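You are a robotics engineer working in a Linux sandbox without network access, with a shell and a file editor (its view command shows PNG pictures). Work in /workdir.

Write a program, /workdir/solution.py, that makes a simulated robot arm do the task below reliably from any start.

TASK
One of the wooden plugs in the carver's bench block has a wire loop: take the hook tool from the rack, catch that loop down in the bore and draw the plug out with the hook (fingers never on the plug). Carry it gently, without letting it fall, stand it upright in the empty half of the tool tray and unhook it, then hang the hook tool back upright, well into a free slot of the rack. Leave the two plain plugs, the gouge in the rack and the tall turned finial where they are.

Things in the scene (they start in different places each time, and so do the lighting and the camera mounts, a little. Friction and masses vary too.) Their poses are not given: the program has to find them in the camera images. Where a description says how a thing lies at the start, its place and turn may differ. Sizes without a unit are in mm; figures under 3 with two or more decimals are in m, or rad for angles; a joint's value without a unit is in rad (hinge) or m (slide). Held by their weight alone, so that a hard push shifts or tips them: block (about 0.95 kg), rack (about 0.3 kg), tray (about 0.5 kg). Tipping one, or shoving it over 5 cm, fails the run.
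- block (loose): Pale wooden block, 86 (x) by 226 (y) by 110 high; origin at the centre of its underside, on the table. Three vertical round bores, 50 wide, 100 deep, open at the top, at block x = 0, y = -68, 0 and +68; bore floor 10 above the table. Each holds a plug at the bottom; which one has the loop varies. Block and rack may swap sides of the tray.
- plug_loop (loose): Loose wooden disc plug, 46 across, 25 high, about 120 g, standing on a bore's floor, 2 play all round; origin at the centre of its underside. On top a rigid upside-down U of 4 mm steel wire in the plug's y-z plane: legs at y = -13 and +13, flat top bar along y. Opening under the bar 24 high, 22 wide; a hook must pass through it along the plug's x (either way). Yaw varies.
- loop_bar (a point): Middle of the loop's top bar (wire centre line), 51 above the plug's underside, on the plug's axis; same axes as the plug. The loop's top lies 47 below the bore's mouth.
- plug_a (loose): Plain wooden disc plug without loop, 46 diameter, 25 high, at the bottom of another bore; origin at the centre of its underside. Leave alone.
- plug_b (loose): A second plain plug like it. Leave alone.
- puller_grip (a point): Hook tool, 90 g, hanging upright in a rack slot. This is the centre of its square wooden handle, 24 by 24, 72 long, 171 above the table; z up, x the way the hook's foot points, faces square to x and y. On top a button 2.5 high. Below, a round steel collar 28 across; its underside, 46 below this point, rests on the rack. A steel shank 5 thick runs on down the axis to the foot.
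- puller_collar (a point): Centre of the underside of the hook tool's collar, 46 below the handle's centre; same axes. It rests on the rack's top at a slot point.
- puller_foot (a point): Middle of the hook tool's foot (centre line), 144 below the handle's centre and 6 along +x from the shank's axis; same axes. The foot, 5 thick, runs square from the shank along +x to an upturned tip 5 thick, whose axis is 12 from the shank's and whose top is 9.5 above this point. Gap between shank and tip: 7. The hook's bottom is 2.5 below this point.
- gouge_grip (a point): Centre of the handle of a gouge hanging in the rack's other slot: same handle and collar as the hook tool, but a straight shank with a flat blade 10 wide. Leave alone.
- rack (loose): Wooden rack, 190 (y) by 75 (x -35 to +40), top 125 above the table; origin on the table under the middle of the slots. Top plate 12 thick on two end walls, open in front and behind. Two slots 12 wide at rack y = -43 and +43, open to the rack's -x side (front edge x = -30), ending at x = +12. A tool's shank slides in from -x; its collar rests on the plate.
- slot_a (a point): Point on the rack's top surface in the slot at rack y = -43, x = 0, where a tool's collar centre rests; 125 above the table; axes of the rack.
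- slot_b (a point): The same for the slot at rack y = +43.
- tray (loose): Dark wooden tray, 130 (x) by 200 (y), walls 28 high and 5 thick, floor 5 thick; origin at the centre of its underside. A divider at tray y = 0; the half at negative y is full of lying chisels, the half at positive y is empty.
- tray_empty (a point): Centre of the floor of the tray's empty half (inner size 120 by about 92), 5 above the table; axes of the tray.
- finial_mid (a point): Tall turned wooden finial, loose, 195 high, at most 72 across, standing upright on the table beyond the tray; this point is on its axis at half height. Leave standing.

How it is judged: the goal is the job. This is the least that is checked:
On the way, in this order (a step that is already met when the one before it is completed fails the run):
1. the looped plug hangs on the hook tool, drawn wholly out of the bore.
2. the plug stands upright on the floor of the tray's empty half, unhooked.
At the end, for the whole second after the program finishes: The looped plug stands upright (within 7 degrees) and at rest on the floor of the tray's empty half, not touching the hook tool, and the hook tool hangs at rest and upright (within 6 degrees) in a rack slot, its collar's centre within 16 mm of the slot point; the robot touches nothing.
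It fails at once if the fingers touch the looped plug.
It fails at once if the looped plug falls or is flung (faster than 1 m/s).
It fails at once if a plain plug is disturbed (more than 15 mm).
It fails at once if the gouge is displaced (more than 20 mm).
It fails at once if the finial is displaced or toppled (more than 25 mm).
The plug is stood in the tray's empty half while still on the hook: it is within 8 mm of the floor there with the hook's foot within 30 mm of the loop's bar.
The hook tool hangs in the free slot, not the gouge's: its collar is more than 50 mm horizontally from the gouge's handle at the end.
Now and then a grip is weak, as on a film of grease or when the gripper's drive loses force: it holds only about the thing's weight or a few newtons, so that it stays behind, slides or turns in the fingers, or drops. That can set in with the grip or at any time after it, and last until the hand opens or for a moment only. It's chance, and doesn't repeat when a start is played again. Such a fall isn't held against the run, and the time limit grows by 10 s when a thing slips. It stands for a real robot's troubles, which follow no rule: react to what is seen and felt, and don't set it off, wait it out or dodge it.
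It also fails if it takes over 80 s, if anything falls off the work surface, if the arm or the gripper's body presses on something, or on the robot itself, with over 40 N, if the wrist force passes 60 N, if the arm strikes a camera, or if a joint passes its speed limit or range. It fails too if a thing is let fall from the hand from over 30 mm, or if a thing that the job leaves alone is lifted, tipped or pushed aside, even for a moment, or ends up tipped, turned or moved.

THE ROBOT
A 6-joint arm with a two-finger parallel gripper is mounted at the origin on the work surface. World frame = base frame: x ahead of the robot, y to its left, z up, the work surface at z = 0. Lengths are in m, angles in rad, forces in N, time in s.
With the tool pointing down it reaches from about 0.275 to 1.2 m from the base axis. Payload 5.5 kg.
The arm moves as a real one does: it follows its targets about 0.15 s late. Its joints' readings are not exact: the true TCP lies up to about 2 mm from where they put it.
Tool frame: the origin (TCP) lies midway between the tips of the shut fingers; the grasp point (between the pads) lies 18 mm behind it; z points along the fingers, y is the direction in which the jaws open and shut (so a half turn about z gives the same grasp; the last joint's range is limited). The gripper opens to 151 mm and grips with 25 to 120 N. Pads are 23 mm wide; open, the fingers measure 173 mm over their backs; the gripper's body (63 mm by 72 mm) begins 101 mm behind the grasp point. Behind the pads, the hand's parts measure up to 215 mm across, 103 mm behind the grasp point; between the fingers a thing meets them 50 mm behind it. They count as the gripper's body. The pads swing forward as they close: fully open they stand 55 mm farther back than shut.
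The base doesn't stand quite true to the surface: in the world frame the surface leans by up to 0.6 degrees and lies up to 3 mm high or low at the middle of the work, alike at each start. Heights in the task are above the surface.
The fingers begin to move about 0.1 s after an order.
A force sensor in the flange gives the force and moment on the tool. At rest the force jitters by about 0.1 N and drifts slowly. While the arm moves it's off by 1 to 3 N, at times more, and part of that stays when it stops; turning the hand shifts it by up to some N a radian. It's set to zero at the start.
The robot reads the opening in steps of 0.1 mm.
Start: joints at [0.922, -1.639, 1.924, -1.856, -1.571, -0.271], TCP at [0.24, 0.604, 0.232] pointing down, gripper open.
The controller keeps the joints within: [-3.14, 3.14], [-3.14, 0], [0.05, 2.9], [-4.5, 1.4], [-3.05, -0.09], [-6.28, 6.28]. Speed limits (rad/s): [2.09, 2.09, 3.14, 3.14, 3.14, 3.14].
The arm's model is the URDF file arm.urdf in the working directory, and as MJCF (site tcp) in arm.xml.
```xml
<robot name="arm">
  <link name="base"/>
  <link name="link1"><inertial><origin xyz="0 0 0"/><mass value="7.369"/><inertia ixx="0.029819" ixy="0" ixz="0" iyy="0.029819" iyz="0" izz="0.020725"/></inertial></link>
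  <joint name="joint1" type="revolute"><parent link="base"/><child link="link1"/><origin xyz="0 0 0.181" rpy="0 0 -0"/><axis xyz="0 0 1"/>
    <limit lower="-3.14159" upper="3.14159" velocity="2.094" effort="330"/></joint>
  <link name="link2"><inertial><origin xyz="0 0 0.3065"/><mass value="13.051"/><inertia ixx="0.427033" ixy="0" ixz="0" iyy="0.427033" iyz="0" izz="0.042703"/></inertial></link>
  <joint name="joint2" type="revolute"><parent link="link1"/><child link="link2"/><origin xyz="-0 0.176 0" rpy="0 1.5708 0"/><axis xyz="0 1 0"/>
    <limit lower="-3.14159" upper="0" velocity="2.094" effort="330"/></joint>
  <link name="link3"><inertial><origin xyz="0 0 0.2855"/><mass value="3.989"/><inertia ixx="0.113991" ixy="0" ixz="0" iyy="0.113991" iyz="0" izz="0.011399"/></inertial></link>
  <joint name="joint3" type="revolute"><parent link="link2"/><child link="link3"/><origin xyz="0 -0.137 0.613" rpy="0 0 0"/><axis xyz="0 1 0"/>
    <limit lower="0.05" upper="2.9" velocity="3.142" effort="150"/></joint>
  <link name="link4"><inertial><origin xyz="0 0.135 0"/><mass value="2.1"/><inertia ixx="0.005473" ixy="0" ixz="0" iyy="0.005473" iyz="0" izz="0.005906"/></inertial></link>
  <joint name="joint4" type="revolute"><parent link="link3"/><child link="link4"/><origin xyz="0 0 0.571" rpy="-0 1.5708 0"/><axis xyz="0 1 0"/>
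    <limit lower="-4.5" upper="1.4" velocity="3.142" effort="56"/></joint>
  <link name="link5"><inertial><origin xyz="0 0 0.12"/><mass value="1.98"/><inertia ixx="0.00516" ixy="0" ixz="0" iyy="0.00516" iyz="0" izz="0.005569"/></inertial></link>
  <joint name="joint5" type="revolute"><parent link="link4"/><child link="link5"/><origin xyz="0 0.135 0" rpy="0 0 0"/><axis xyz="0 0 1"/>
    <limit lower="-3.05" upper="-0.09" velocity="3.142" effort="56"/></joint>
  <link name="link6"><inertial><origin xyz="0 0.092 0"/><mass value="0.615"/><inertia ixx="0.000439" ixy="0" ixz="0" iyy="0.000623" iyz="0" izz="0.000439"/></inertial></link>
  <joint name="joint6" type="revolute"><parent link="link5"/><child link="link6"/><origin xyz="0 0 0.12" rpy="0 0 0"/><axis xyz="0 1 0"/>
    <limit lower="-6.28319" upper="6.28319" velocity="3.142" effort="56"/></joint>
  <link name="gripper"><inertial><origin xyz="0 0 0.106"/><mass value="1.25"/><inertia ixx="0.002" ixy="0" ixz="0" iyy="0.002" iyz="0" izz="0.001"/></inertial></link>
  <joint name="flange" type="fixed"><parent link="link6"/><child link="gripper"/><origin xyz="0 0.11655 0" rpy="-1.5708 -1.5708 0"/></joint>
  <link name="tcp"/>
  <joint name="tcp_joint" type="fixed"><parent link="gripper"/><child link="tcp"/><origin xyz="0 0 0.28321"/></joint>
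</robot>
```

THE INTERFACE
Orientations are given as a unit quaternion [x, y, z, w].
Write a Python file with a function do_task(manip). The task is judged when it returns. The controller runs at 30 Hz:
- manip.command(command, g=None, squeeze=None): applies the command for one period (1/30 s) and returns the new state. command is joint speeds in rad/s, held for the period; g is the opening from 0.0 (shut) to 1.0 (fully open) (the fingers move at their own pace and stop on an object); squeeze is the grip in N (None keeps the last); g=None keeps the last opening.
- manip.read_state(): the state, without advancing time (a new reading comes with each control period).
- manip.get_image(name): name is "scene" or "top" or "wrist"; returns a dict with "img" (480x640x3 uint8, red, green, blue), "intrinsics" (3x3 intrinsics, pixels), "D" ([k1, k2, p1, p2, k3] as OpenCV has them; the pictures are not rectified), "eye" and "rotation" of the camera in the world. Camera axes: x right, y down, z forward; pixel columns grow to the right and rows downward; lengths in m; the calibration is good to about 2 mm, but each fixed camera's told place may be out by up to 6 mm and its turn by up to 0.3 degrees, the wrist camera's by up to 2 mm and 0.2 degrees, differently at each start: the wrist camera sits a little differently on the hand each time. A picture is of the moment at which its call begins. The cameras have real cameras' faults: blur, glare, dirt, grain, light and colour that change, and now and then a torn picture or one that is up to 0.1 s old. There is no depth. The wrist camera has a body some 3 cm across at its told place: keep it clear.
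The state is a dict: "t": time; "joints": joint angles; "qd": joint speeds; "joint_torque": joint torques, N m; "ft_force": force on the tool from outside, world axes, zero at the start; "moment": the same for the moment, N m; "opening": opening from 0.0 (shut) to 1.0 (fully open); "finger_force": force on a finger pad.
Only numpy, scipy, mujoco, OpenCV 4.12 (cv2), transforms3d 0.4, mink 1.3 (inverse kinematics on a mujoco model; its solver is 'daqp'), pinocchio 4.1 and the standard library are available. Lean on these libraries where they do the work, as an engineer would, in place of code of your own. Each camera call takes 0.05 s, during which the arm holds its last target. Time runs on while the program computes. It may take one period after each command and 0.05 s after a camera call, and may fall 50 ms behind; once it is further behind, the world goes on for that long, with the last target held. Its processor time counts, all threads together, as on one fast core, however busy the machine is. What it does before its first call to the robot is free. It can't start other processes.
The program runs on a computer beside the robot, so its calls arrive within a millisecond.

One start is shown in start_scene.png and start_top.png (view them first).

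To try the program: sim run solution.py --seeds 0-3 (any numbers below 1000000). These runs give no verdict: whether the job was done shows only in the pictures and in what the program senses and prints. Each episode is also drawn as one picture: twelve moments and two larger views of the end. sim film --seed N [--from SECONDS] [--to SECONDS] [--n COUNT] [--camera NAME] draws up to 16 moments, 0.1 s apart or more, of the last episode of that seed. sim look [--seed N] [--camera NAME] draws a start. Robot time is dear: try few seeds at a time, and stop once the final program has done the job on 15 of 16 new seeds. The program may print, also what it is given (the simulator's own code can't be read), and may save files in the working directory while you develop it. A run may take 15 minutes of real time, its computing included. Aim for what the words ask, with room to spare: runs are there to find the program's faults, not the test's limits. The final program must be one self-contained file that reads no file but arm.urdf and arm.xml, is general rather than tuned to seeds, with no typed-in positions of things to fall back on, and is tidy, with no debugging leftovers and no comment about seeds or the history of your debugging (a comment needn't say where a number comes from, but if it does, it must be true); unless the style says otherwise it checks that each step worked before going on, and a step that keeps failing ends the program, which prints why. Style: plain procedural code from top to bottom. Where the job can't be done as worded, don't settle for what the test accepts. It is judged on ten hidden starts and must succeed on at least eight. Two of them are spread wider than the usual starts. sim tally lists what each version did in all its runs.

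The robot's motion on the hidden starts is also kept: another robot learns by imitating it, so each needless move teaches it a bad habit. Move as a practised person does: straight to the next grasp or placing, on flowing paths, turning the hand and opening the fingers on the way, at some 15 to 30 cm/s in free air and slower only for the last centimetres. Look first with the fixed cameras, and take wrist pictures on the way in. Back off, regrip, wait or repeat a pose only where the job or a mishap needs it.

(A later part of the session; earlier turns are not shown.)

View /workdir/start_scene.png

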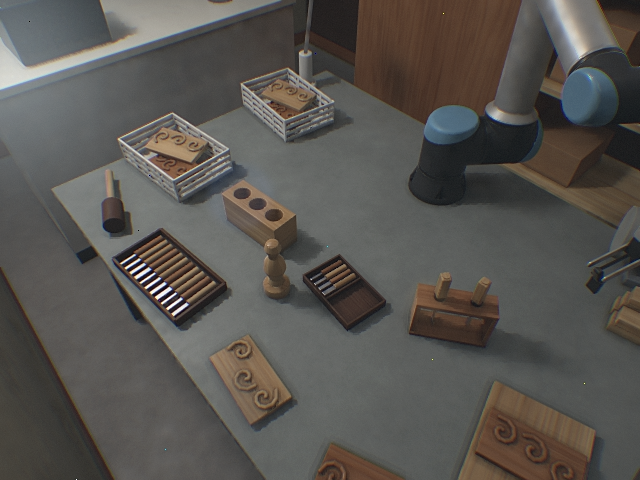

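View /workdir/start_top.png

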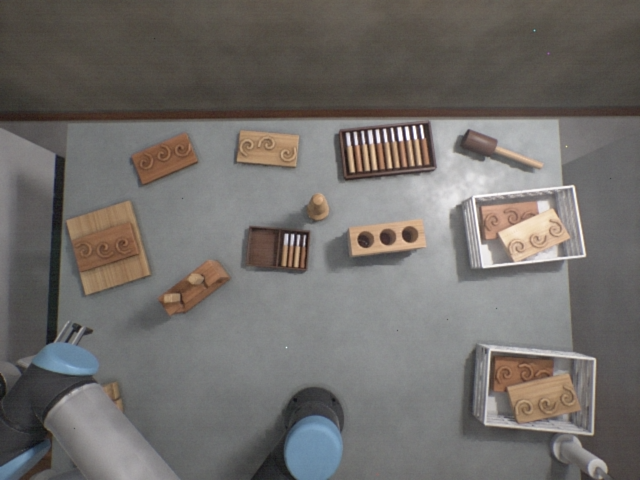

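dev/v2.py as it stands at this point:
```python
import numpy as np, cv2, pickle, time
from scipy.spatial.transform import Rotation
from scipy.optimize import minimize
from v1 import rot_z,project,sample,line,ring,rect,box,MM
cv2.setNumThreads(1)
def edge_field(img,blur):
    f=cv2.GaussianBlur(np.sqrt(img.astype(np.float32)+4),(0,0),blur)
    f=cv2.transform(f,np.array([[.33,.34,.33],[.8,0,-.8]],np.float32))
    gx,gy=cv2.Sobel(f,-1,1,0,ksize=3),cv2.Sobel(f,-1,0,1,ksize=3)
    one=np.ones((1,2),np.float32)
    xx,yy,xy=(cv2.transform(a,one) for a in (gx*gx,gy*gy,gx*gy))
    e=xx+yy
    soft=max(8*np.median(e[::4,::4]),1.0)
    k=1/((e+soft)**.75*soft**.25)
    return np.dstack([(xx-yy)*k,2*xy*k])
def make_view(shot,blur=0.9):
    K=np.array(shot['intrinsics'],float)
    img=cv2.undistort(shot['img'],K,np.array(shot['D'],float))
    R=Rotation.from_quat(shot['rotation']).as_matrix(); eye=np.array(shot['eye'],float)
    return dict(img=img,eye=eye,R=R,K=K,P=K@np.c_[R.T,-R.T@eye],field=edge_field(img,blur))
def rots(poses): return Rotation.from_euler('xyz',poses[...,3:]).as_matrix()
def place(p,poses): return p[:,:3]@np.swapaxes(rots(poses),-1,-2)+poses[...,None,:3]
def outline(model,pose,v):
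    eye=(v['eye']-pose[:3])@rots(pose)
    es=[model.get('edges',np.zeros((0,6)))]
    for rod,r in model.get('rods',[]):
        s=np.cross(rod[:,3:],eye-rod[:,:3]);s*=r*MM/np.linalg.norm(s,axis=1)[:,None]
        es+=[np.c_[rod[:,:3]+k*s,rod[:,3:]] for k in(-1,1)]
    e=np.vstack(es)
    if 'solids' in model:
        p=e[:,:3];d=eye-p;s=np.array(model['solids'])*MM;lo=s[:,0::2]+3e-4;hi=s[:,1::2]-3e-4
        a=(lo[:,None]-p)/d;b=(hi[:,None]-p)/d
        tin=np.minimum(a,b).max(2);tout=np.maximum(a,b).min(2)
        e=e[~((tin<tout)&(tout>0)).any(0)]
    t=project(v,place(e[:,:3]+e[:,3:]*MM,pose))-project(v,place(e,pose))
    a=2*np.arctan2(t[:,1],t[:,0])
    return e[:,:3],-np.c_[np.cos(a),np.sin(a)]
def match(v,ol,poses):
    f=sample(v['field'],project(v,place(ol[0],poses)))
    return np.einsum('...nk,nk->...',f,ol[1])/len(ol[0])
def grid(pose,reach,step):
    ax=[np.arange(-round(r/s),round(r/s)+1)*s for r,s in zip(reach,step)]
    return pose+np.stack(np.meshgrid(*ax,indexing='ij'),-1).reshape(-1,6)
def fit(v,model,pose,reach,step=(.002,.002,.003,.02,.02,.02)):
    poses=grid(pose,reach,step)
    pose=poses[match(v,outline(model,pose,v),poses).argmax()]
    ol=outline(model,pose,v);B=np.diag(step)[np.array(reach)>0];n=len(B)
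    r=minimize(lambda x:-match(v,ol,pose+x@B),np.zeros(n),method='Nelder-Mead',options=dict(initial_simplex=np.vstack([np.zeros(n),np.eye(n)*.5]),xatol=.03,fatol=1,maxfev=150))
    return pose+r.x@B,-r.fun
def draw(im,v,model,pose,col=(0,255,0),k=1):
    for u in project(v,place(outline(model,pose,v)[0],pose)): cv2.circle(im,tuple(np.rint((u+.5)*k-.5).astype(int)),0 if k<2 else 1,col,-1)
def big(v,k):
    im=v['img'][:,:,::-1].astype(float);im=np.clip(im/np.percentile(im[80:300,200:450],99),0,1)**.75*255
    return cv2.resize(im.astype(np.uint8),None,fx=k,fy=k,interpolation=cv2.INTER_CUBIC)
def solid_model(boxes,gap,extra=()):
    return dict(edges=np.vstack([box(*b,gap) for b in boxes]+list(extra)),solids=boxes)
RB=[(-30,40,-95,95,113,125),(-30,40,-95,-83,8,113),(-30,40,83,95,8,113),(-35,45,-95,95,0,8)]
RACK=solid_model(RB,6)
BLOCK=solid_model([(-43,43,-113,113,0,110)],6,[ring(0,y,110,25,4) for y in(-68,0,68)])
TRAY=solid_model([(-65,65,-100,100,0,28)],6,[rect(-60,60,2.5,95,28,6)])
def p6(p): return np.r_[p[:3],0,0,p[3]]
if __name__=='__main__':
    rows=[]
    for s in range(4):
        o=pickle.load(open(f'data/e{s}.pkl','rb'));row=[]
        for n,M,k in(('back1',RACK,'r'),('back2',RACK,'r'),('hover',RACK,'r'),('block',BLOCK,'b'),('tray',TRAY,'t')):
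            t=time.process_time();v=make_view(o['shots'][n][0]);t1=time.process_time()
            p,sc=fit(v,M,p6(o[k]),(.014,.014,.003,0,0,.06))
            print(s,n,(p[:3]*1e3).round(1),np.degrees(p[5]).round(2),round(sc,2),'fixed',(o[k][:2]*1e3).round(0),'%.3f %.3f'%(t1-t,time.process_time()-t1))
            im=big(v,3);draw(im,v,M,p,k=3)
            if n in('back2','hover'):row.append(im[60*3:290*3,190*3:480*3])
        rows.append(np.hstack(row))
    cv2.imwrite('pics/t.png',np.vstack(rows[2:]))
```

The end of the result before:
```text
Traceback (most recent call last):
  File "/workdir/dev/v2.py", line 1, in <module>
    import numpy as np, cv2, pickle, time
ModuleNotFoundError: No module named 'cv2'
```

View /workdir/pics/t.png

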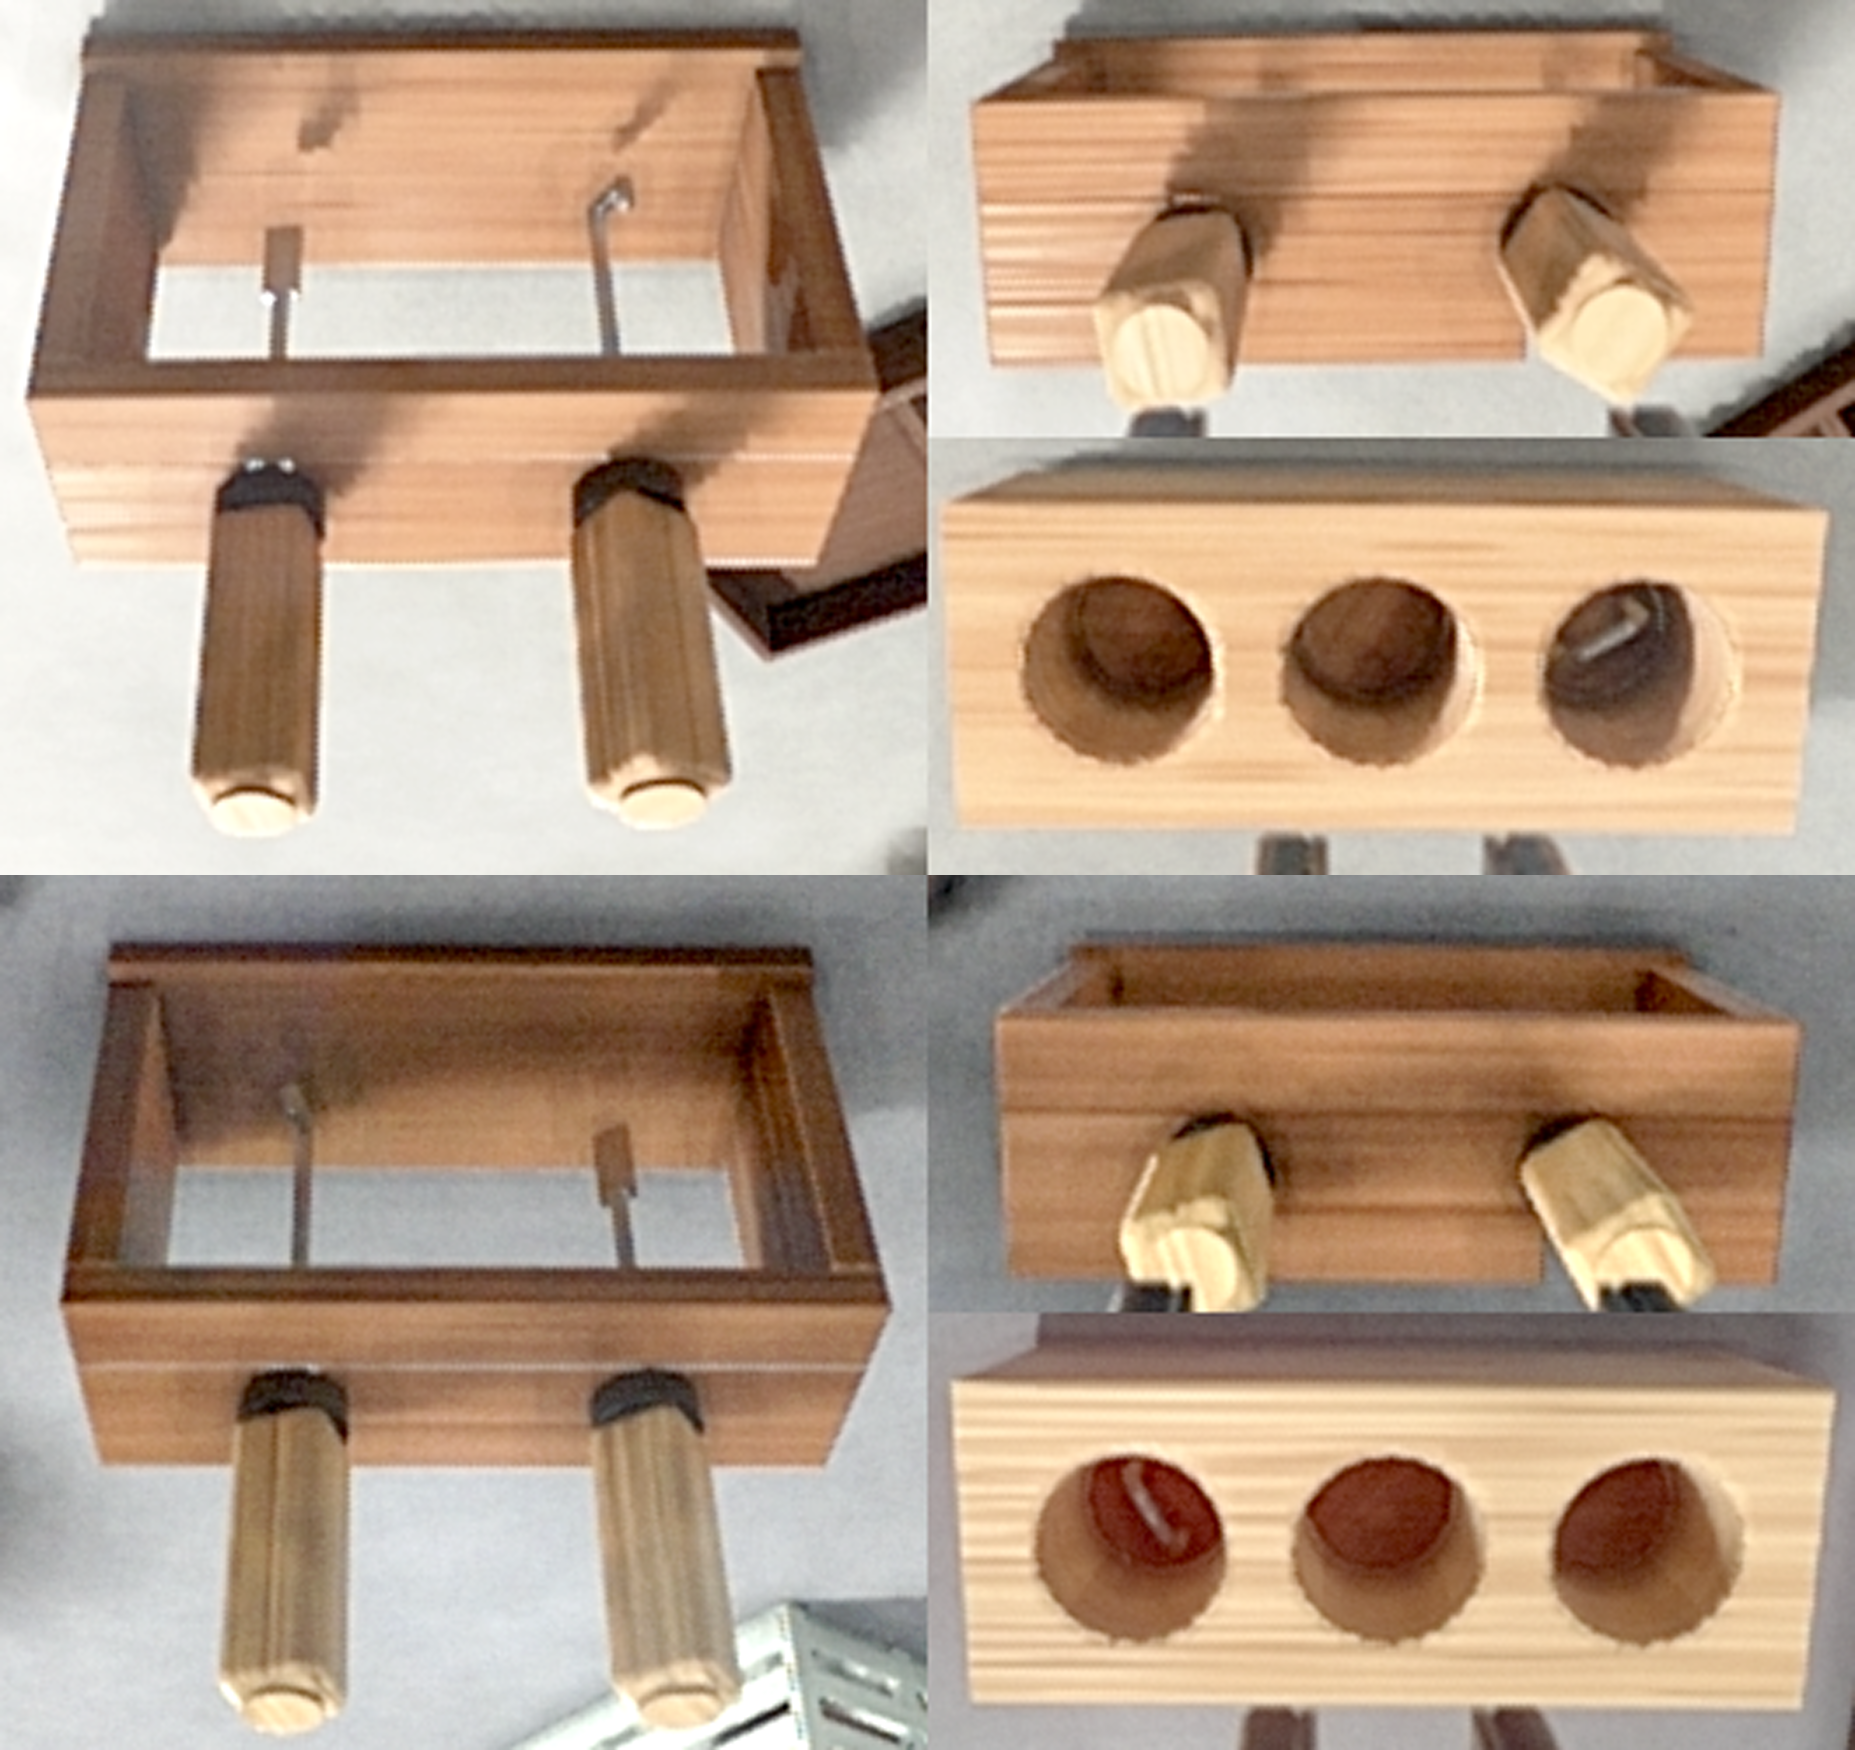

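```bash
cd /workdir; python3 dev/v2.py
```

View /workdir/pics/t.png

```text
0 back1 [ 6.256e+02  2.192e+02 -3.000e-01] -22.56 1.6 fixed [626. 220.] 0.071 2.929
0 back2 [6.262e+02 2.190e+02 1.000e-01] -22.48 1.54 fixed [626. 220.] 0.029 0.420
0 hover [625.8 219.2   1.3] -22.16 1.56 fixed [626. 220.] 0.024 0.157
0 block [ 574.2 -311.1    3.5] 9.49 2.02 fixed [ 574. -308.] 0.027 0.175
0 tray [448.1  99.   -0.8] 12.36 2.26 fixed [444. 100.] 0.029 0.140
1 back1 [ 4.168e+02 -2.324e+02  4.000e-01] 29.41 1.26 fixed [ 424. -221.] 0.026 0.912
1 back2 [ 417.3 -231.9    1. ] 29.33 1.27 fixed [ 424. -221.] 0.019 0.117
1 hover [ 416.9 -231.6    1.3] 29.42 1.08 fixed [ 424. -221.] 0.017 0.103
1 block [548.  274.1   0.6] -3.49 2.32 fixed [550. 280.] 0.018 0.109
1 tray [467.5  10.   -0. ] -5.82 1.8 fixed [469.  16.] 0.019 0.091
2 back1 [488.1 376.9   0.8] 6.96 1.4 fixed [495. 384.] 0.018 0.319
2 back2 [485.4 377.8  -2.8] 7.21 1.35 fixed [495. 384.] 0.017 0.118
2 hover [487.6 377.    1. ] 7.21 1.23 fixed [495. 384.] 0.018 0.100
2 block [ 610.9 -286.     0.9] -17.75 2.08 fixed [ 618. -276.] 0.018 0.109
2 tray [4.546e+02 4.700e+00 1.000e-01] -2.22 1.58 fixed [460.  12.] 0.019 0.083
3 back1 [ 5.668e+02 -3.319e+02 -2.000e-01] 4.77 1.38 fixed [ 572. -334.] 0.020 0.362
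3 back2 [ 5.668e+02 -3.316e+02 -3.000e-01] 4.45 1.37 fixed [ 572. -334.] 0.017 1.268
3 hover [ 566.5 -331.8    1. ] 4.37 1.18 fixed [ 572. -334.] 0.018 0.097
3 block [533.1 357.    2.9] -13.54 2.1 fixed [534. 356.] 0.018 0.104
3 tray [532.1  86.   -1. ] -2.4 1.69 fixed [534.  88.] 0.017 0.084
```

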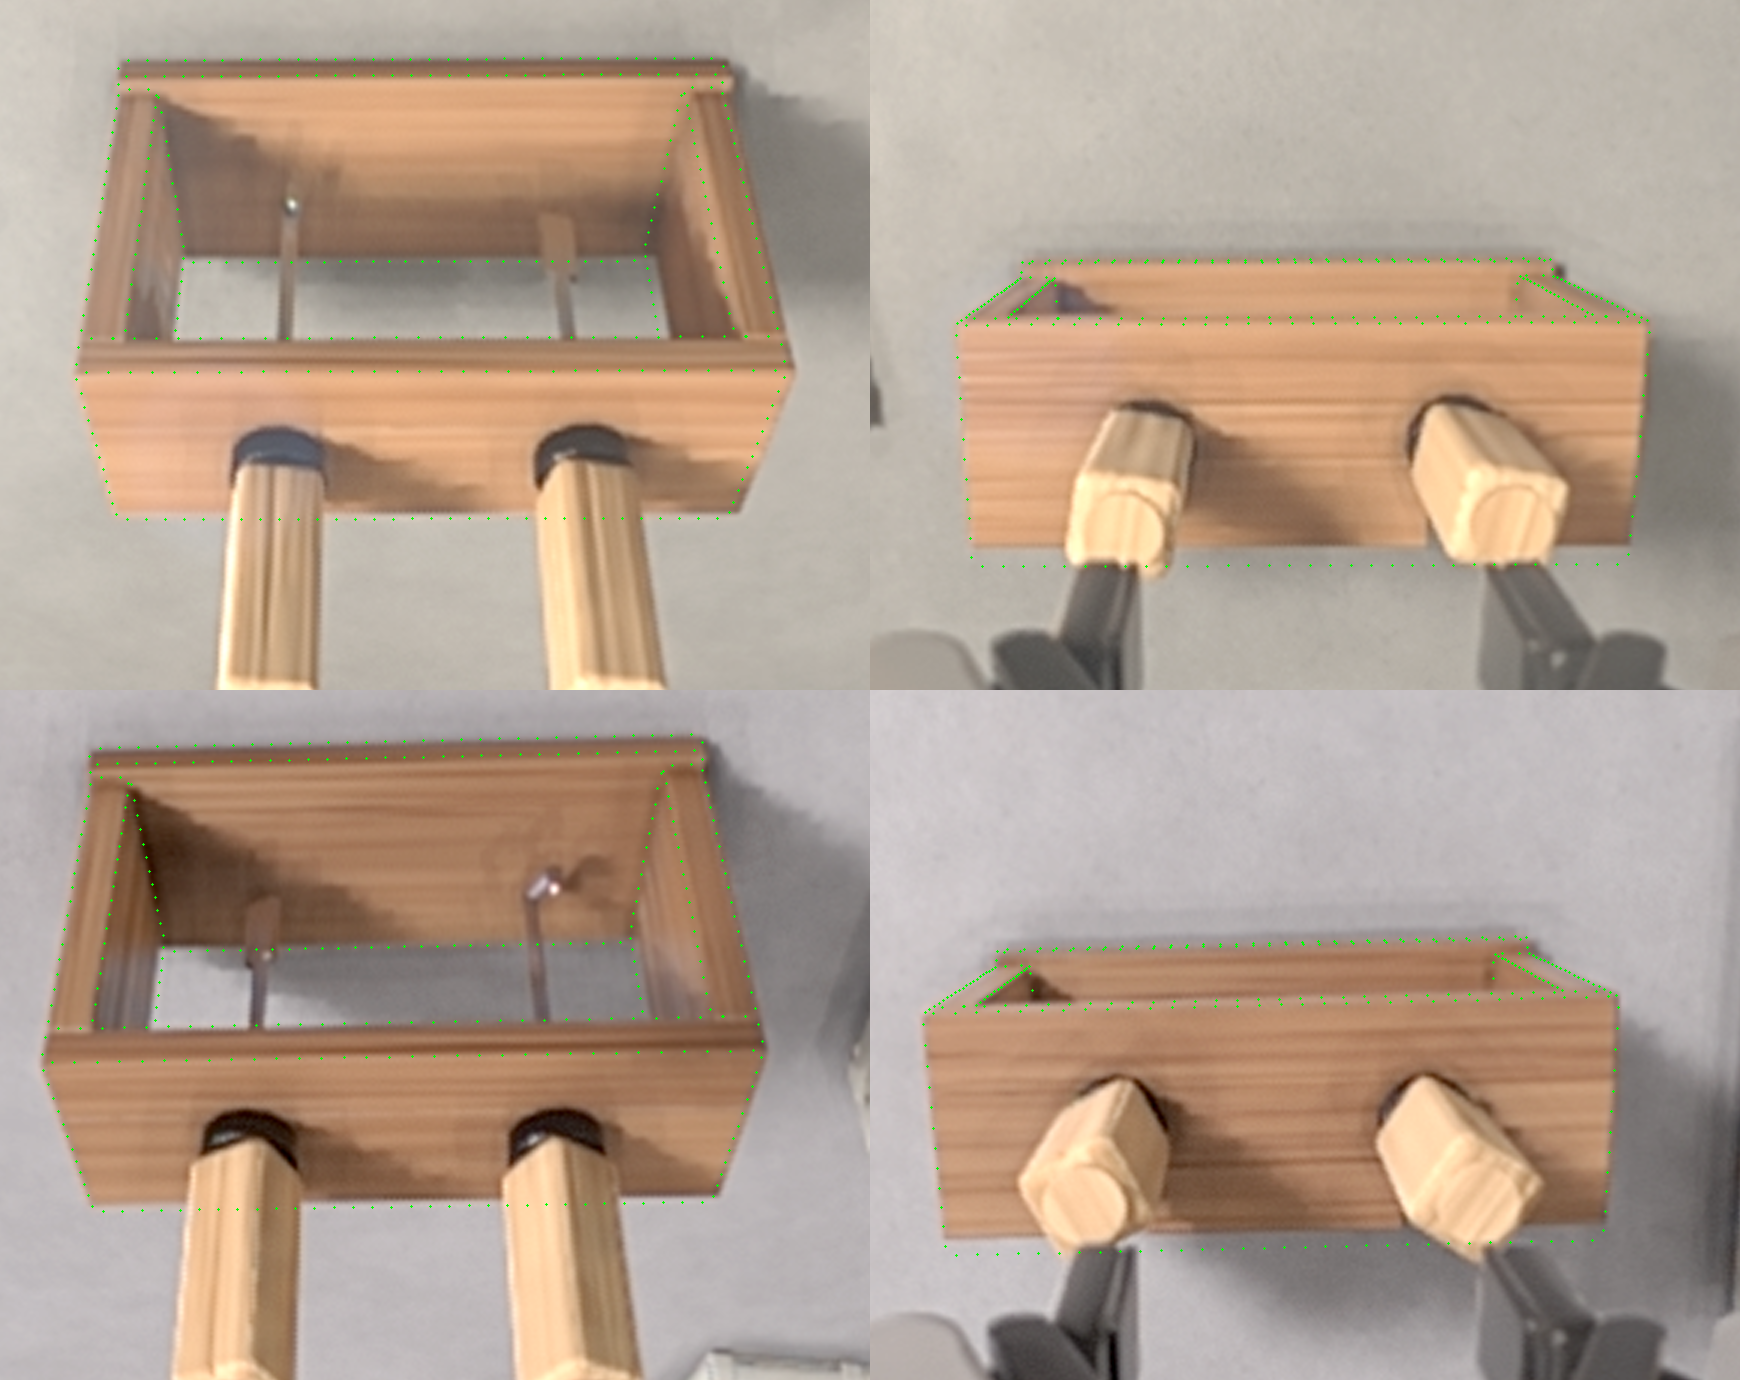

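```bash
cd /workdir; cat > dev/dims.py <<'E'
from v2 import *
np.set_printoptions(suppress=True,linewidth=200)
def rack(d):
    back,inner,base,bx0,bx1,wx0,wx1=d
    return solid_model([(-30,back,-95,95,113,125),(wx0,wx1,-95,-inner,base,113),(wx0,wx1,inner,95,base,113),(bx0,bx1,-95,95,0,base)],6)
d=np.array([35,85,8,-35,40,-30,35.])
V=[]
for s in range(4):
    o=pickle.load(open(f'data/e{s}.pkl','rb'))
    for n in('back1','back2','hover'):
        v=make_view(o['shots'][n][0]);V.append([v,fit(v,rack(d),p6(o['r']),(.014,.014,.001,0,0,.04))[0]])
for it in range(2):
    for k in range(7):
        sc=[]
        for e in np.arange(-3,3.1,1):
            dd=d.copy();dd[k]+=e;M=rack(dd)
            sc.append(np.mean([match(v,outline(M,p,v),p) for v,p in V]))
        print(k,d[k],np.round(sc,3));d[k]+=np.argmax(sc)-3
    for x in V: x[1]=fit(x[0],rack(d),x[1],(.001,.001,.001,0,0,.001))[0]
print(d)
for v,p in V: print((p[:3]*1e3).round(1),np.degrees(p[5]).round(2))
# tool close-ups with a height ruler
rows=[]
for i in (1,4,7,10):
    v,p=V[i];k=7;im=big(v,k);row=[]
    for y in(43,-43):
        for z in (24.5,30,40,50,60,70,125,135,207):
            u=project(v,place(np.array([[0,y,z]])*MM,p))[0]
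            c=np.rint((u+.5)*k-.5).astype(int);cv2.circle(im,tuple(c),2,(0,255,0),-1);cv2.putText(im,str(z),tuple(c+[50,4]),0,.4,(0,255,255))
        u=np.rint(project(v,place(np.array([[0,y,125]])*MM,p))[0]).astype(int)
        row.append(im[(u[1]-115)*k:(u[1]+100)*k,(u[0]-32)*k:(u[0]+32)*k])
    rows.append(np.hstack(row))
cv2.imwrite('pics/t.png',np.hstack([rows[0],rows[3]]))
E
python3 dev/dims.py
```

View /workdir/pics/t.png

```text
0 35.0 [1.218 1.315 1.421 1.494 1.51  1.451 1.34 ]
1 85.0 [1.427 1.494 1.535 1.51  1.449 1.405 1.386]
2 8.0 [1.412 1.45  1.498 1.535 1.551 1.534 1.496]
3 -35.0 [1.535 1.547 1.552 1.551 1.54  1.523 1.505]
4 40.0 [1.318 1.382 1.489 1.552 1.53  1.451 1.383]
5 -30.0 [1.549 1.551 1.552 1.552 1.546 1.548 1.544]
6 35.0 [1.455 1.486 1.53  1.552 1.517 1.467 1.415]
0 36.0 [1.353 1.461 1.539 1.574 1.52  1.415 1.303]
1 84.0 [1.43  1.481 1.551 1.574 1.532 1.477 1.443]
2 9.0 [1.487 1.528 1.564 1.574 1.557 1.512 1.463]
3 -36.0 [1.54  1.555 1.567 1.574 1.57  1.559 1.543]
4 40.0 [1.333 1.405 1.517 1.574 1.545 1.463 1.394]
5 -31.0 [1.567 1.572 1.573 1.574 1.573 1.566 1.566]
6 35.0 [1.495 1.521 1.56  1.574 1.53  1.47  1.411]
[ 36.  84.   9. -36.  40. -31.  35.]
[630.2 217.3   0.4] -22.43
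[630.6 217.3   0.5] -22.33
[630.1 217.4   0.6] -22.25
[ 421.5 -230.1    1.2] 29.5
[ 421.9 -229.6    1.4] 29.59
[ 420.8 -229.3    0.1] 29.45
[492.4 377.4  -0. ] 6.96
[492.8 377.6   0.4] 7.27
[492.5 377.4   0.3] 7.21
[ 571.4 -331.7    0.7] 4.52
[ 571.9 -331.6    0.8] 4.6
[ 570.9 -331.4    1.1] 4.39
```

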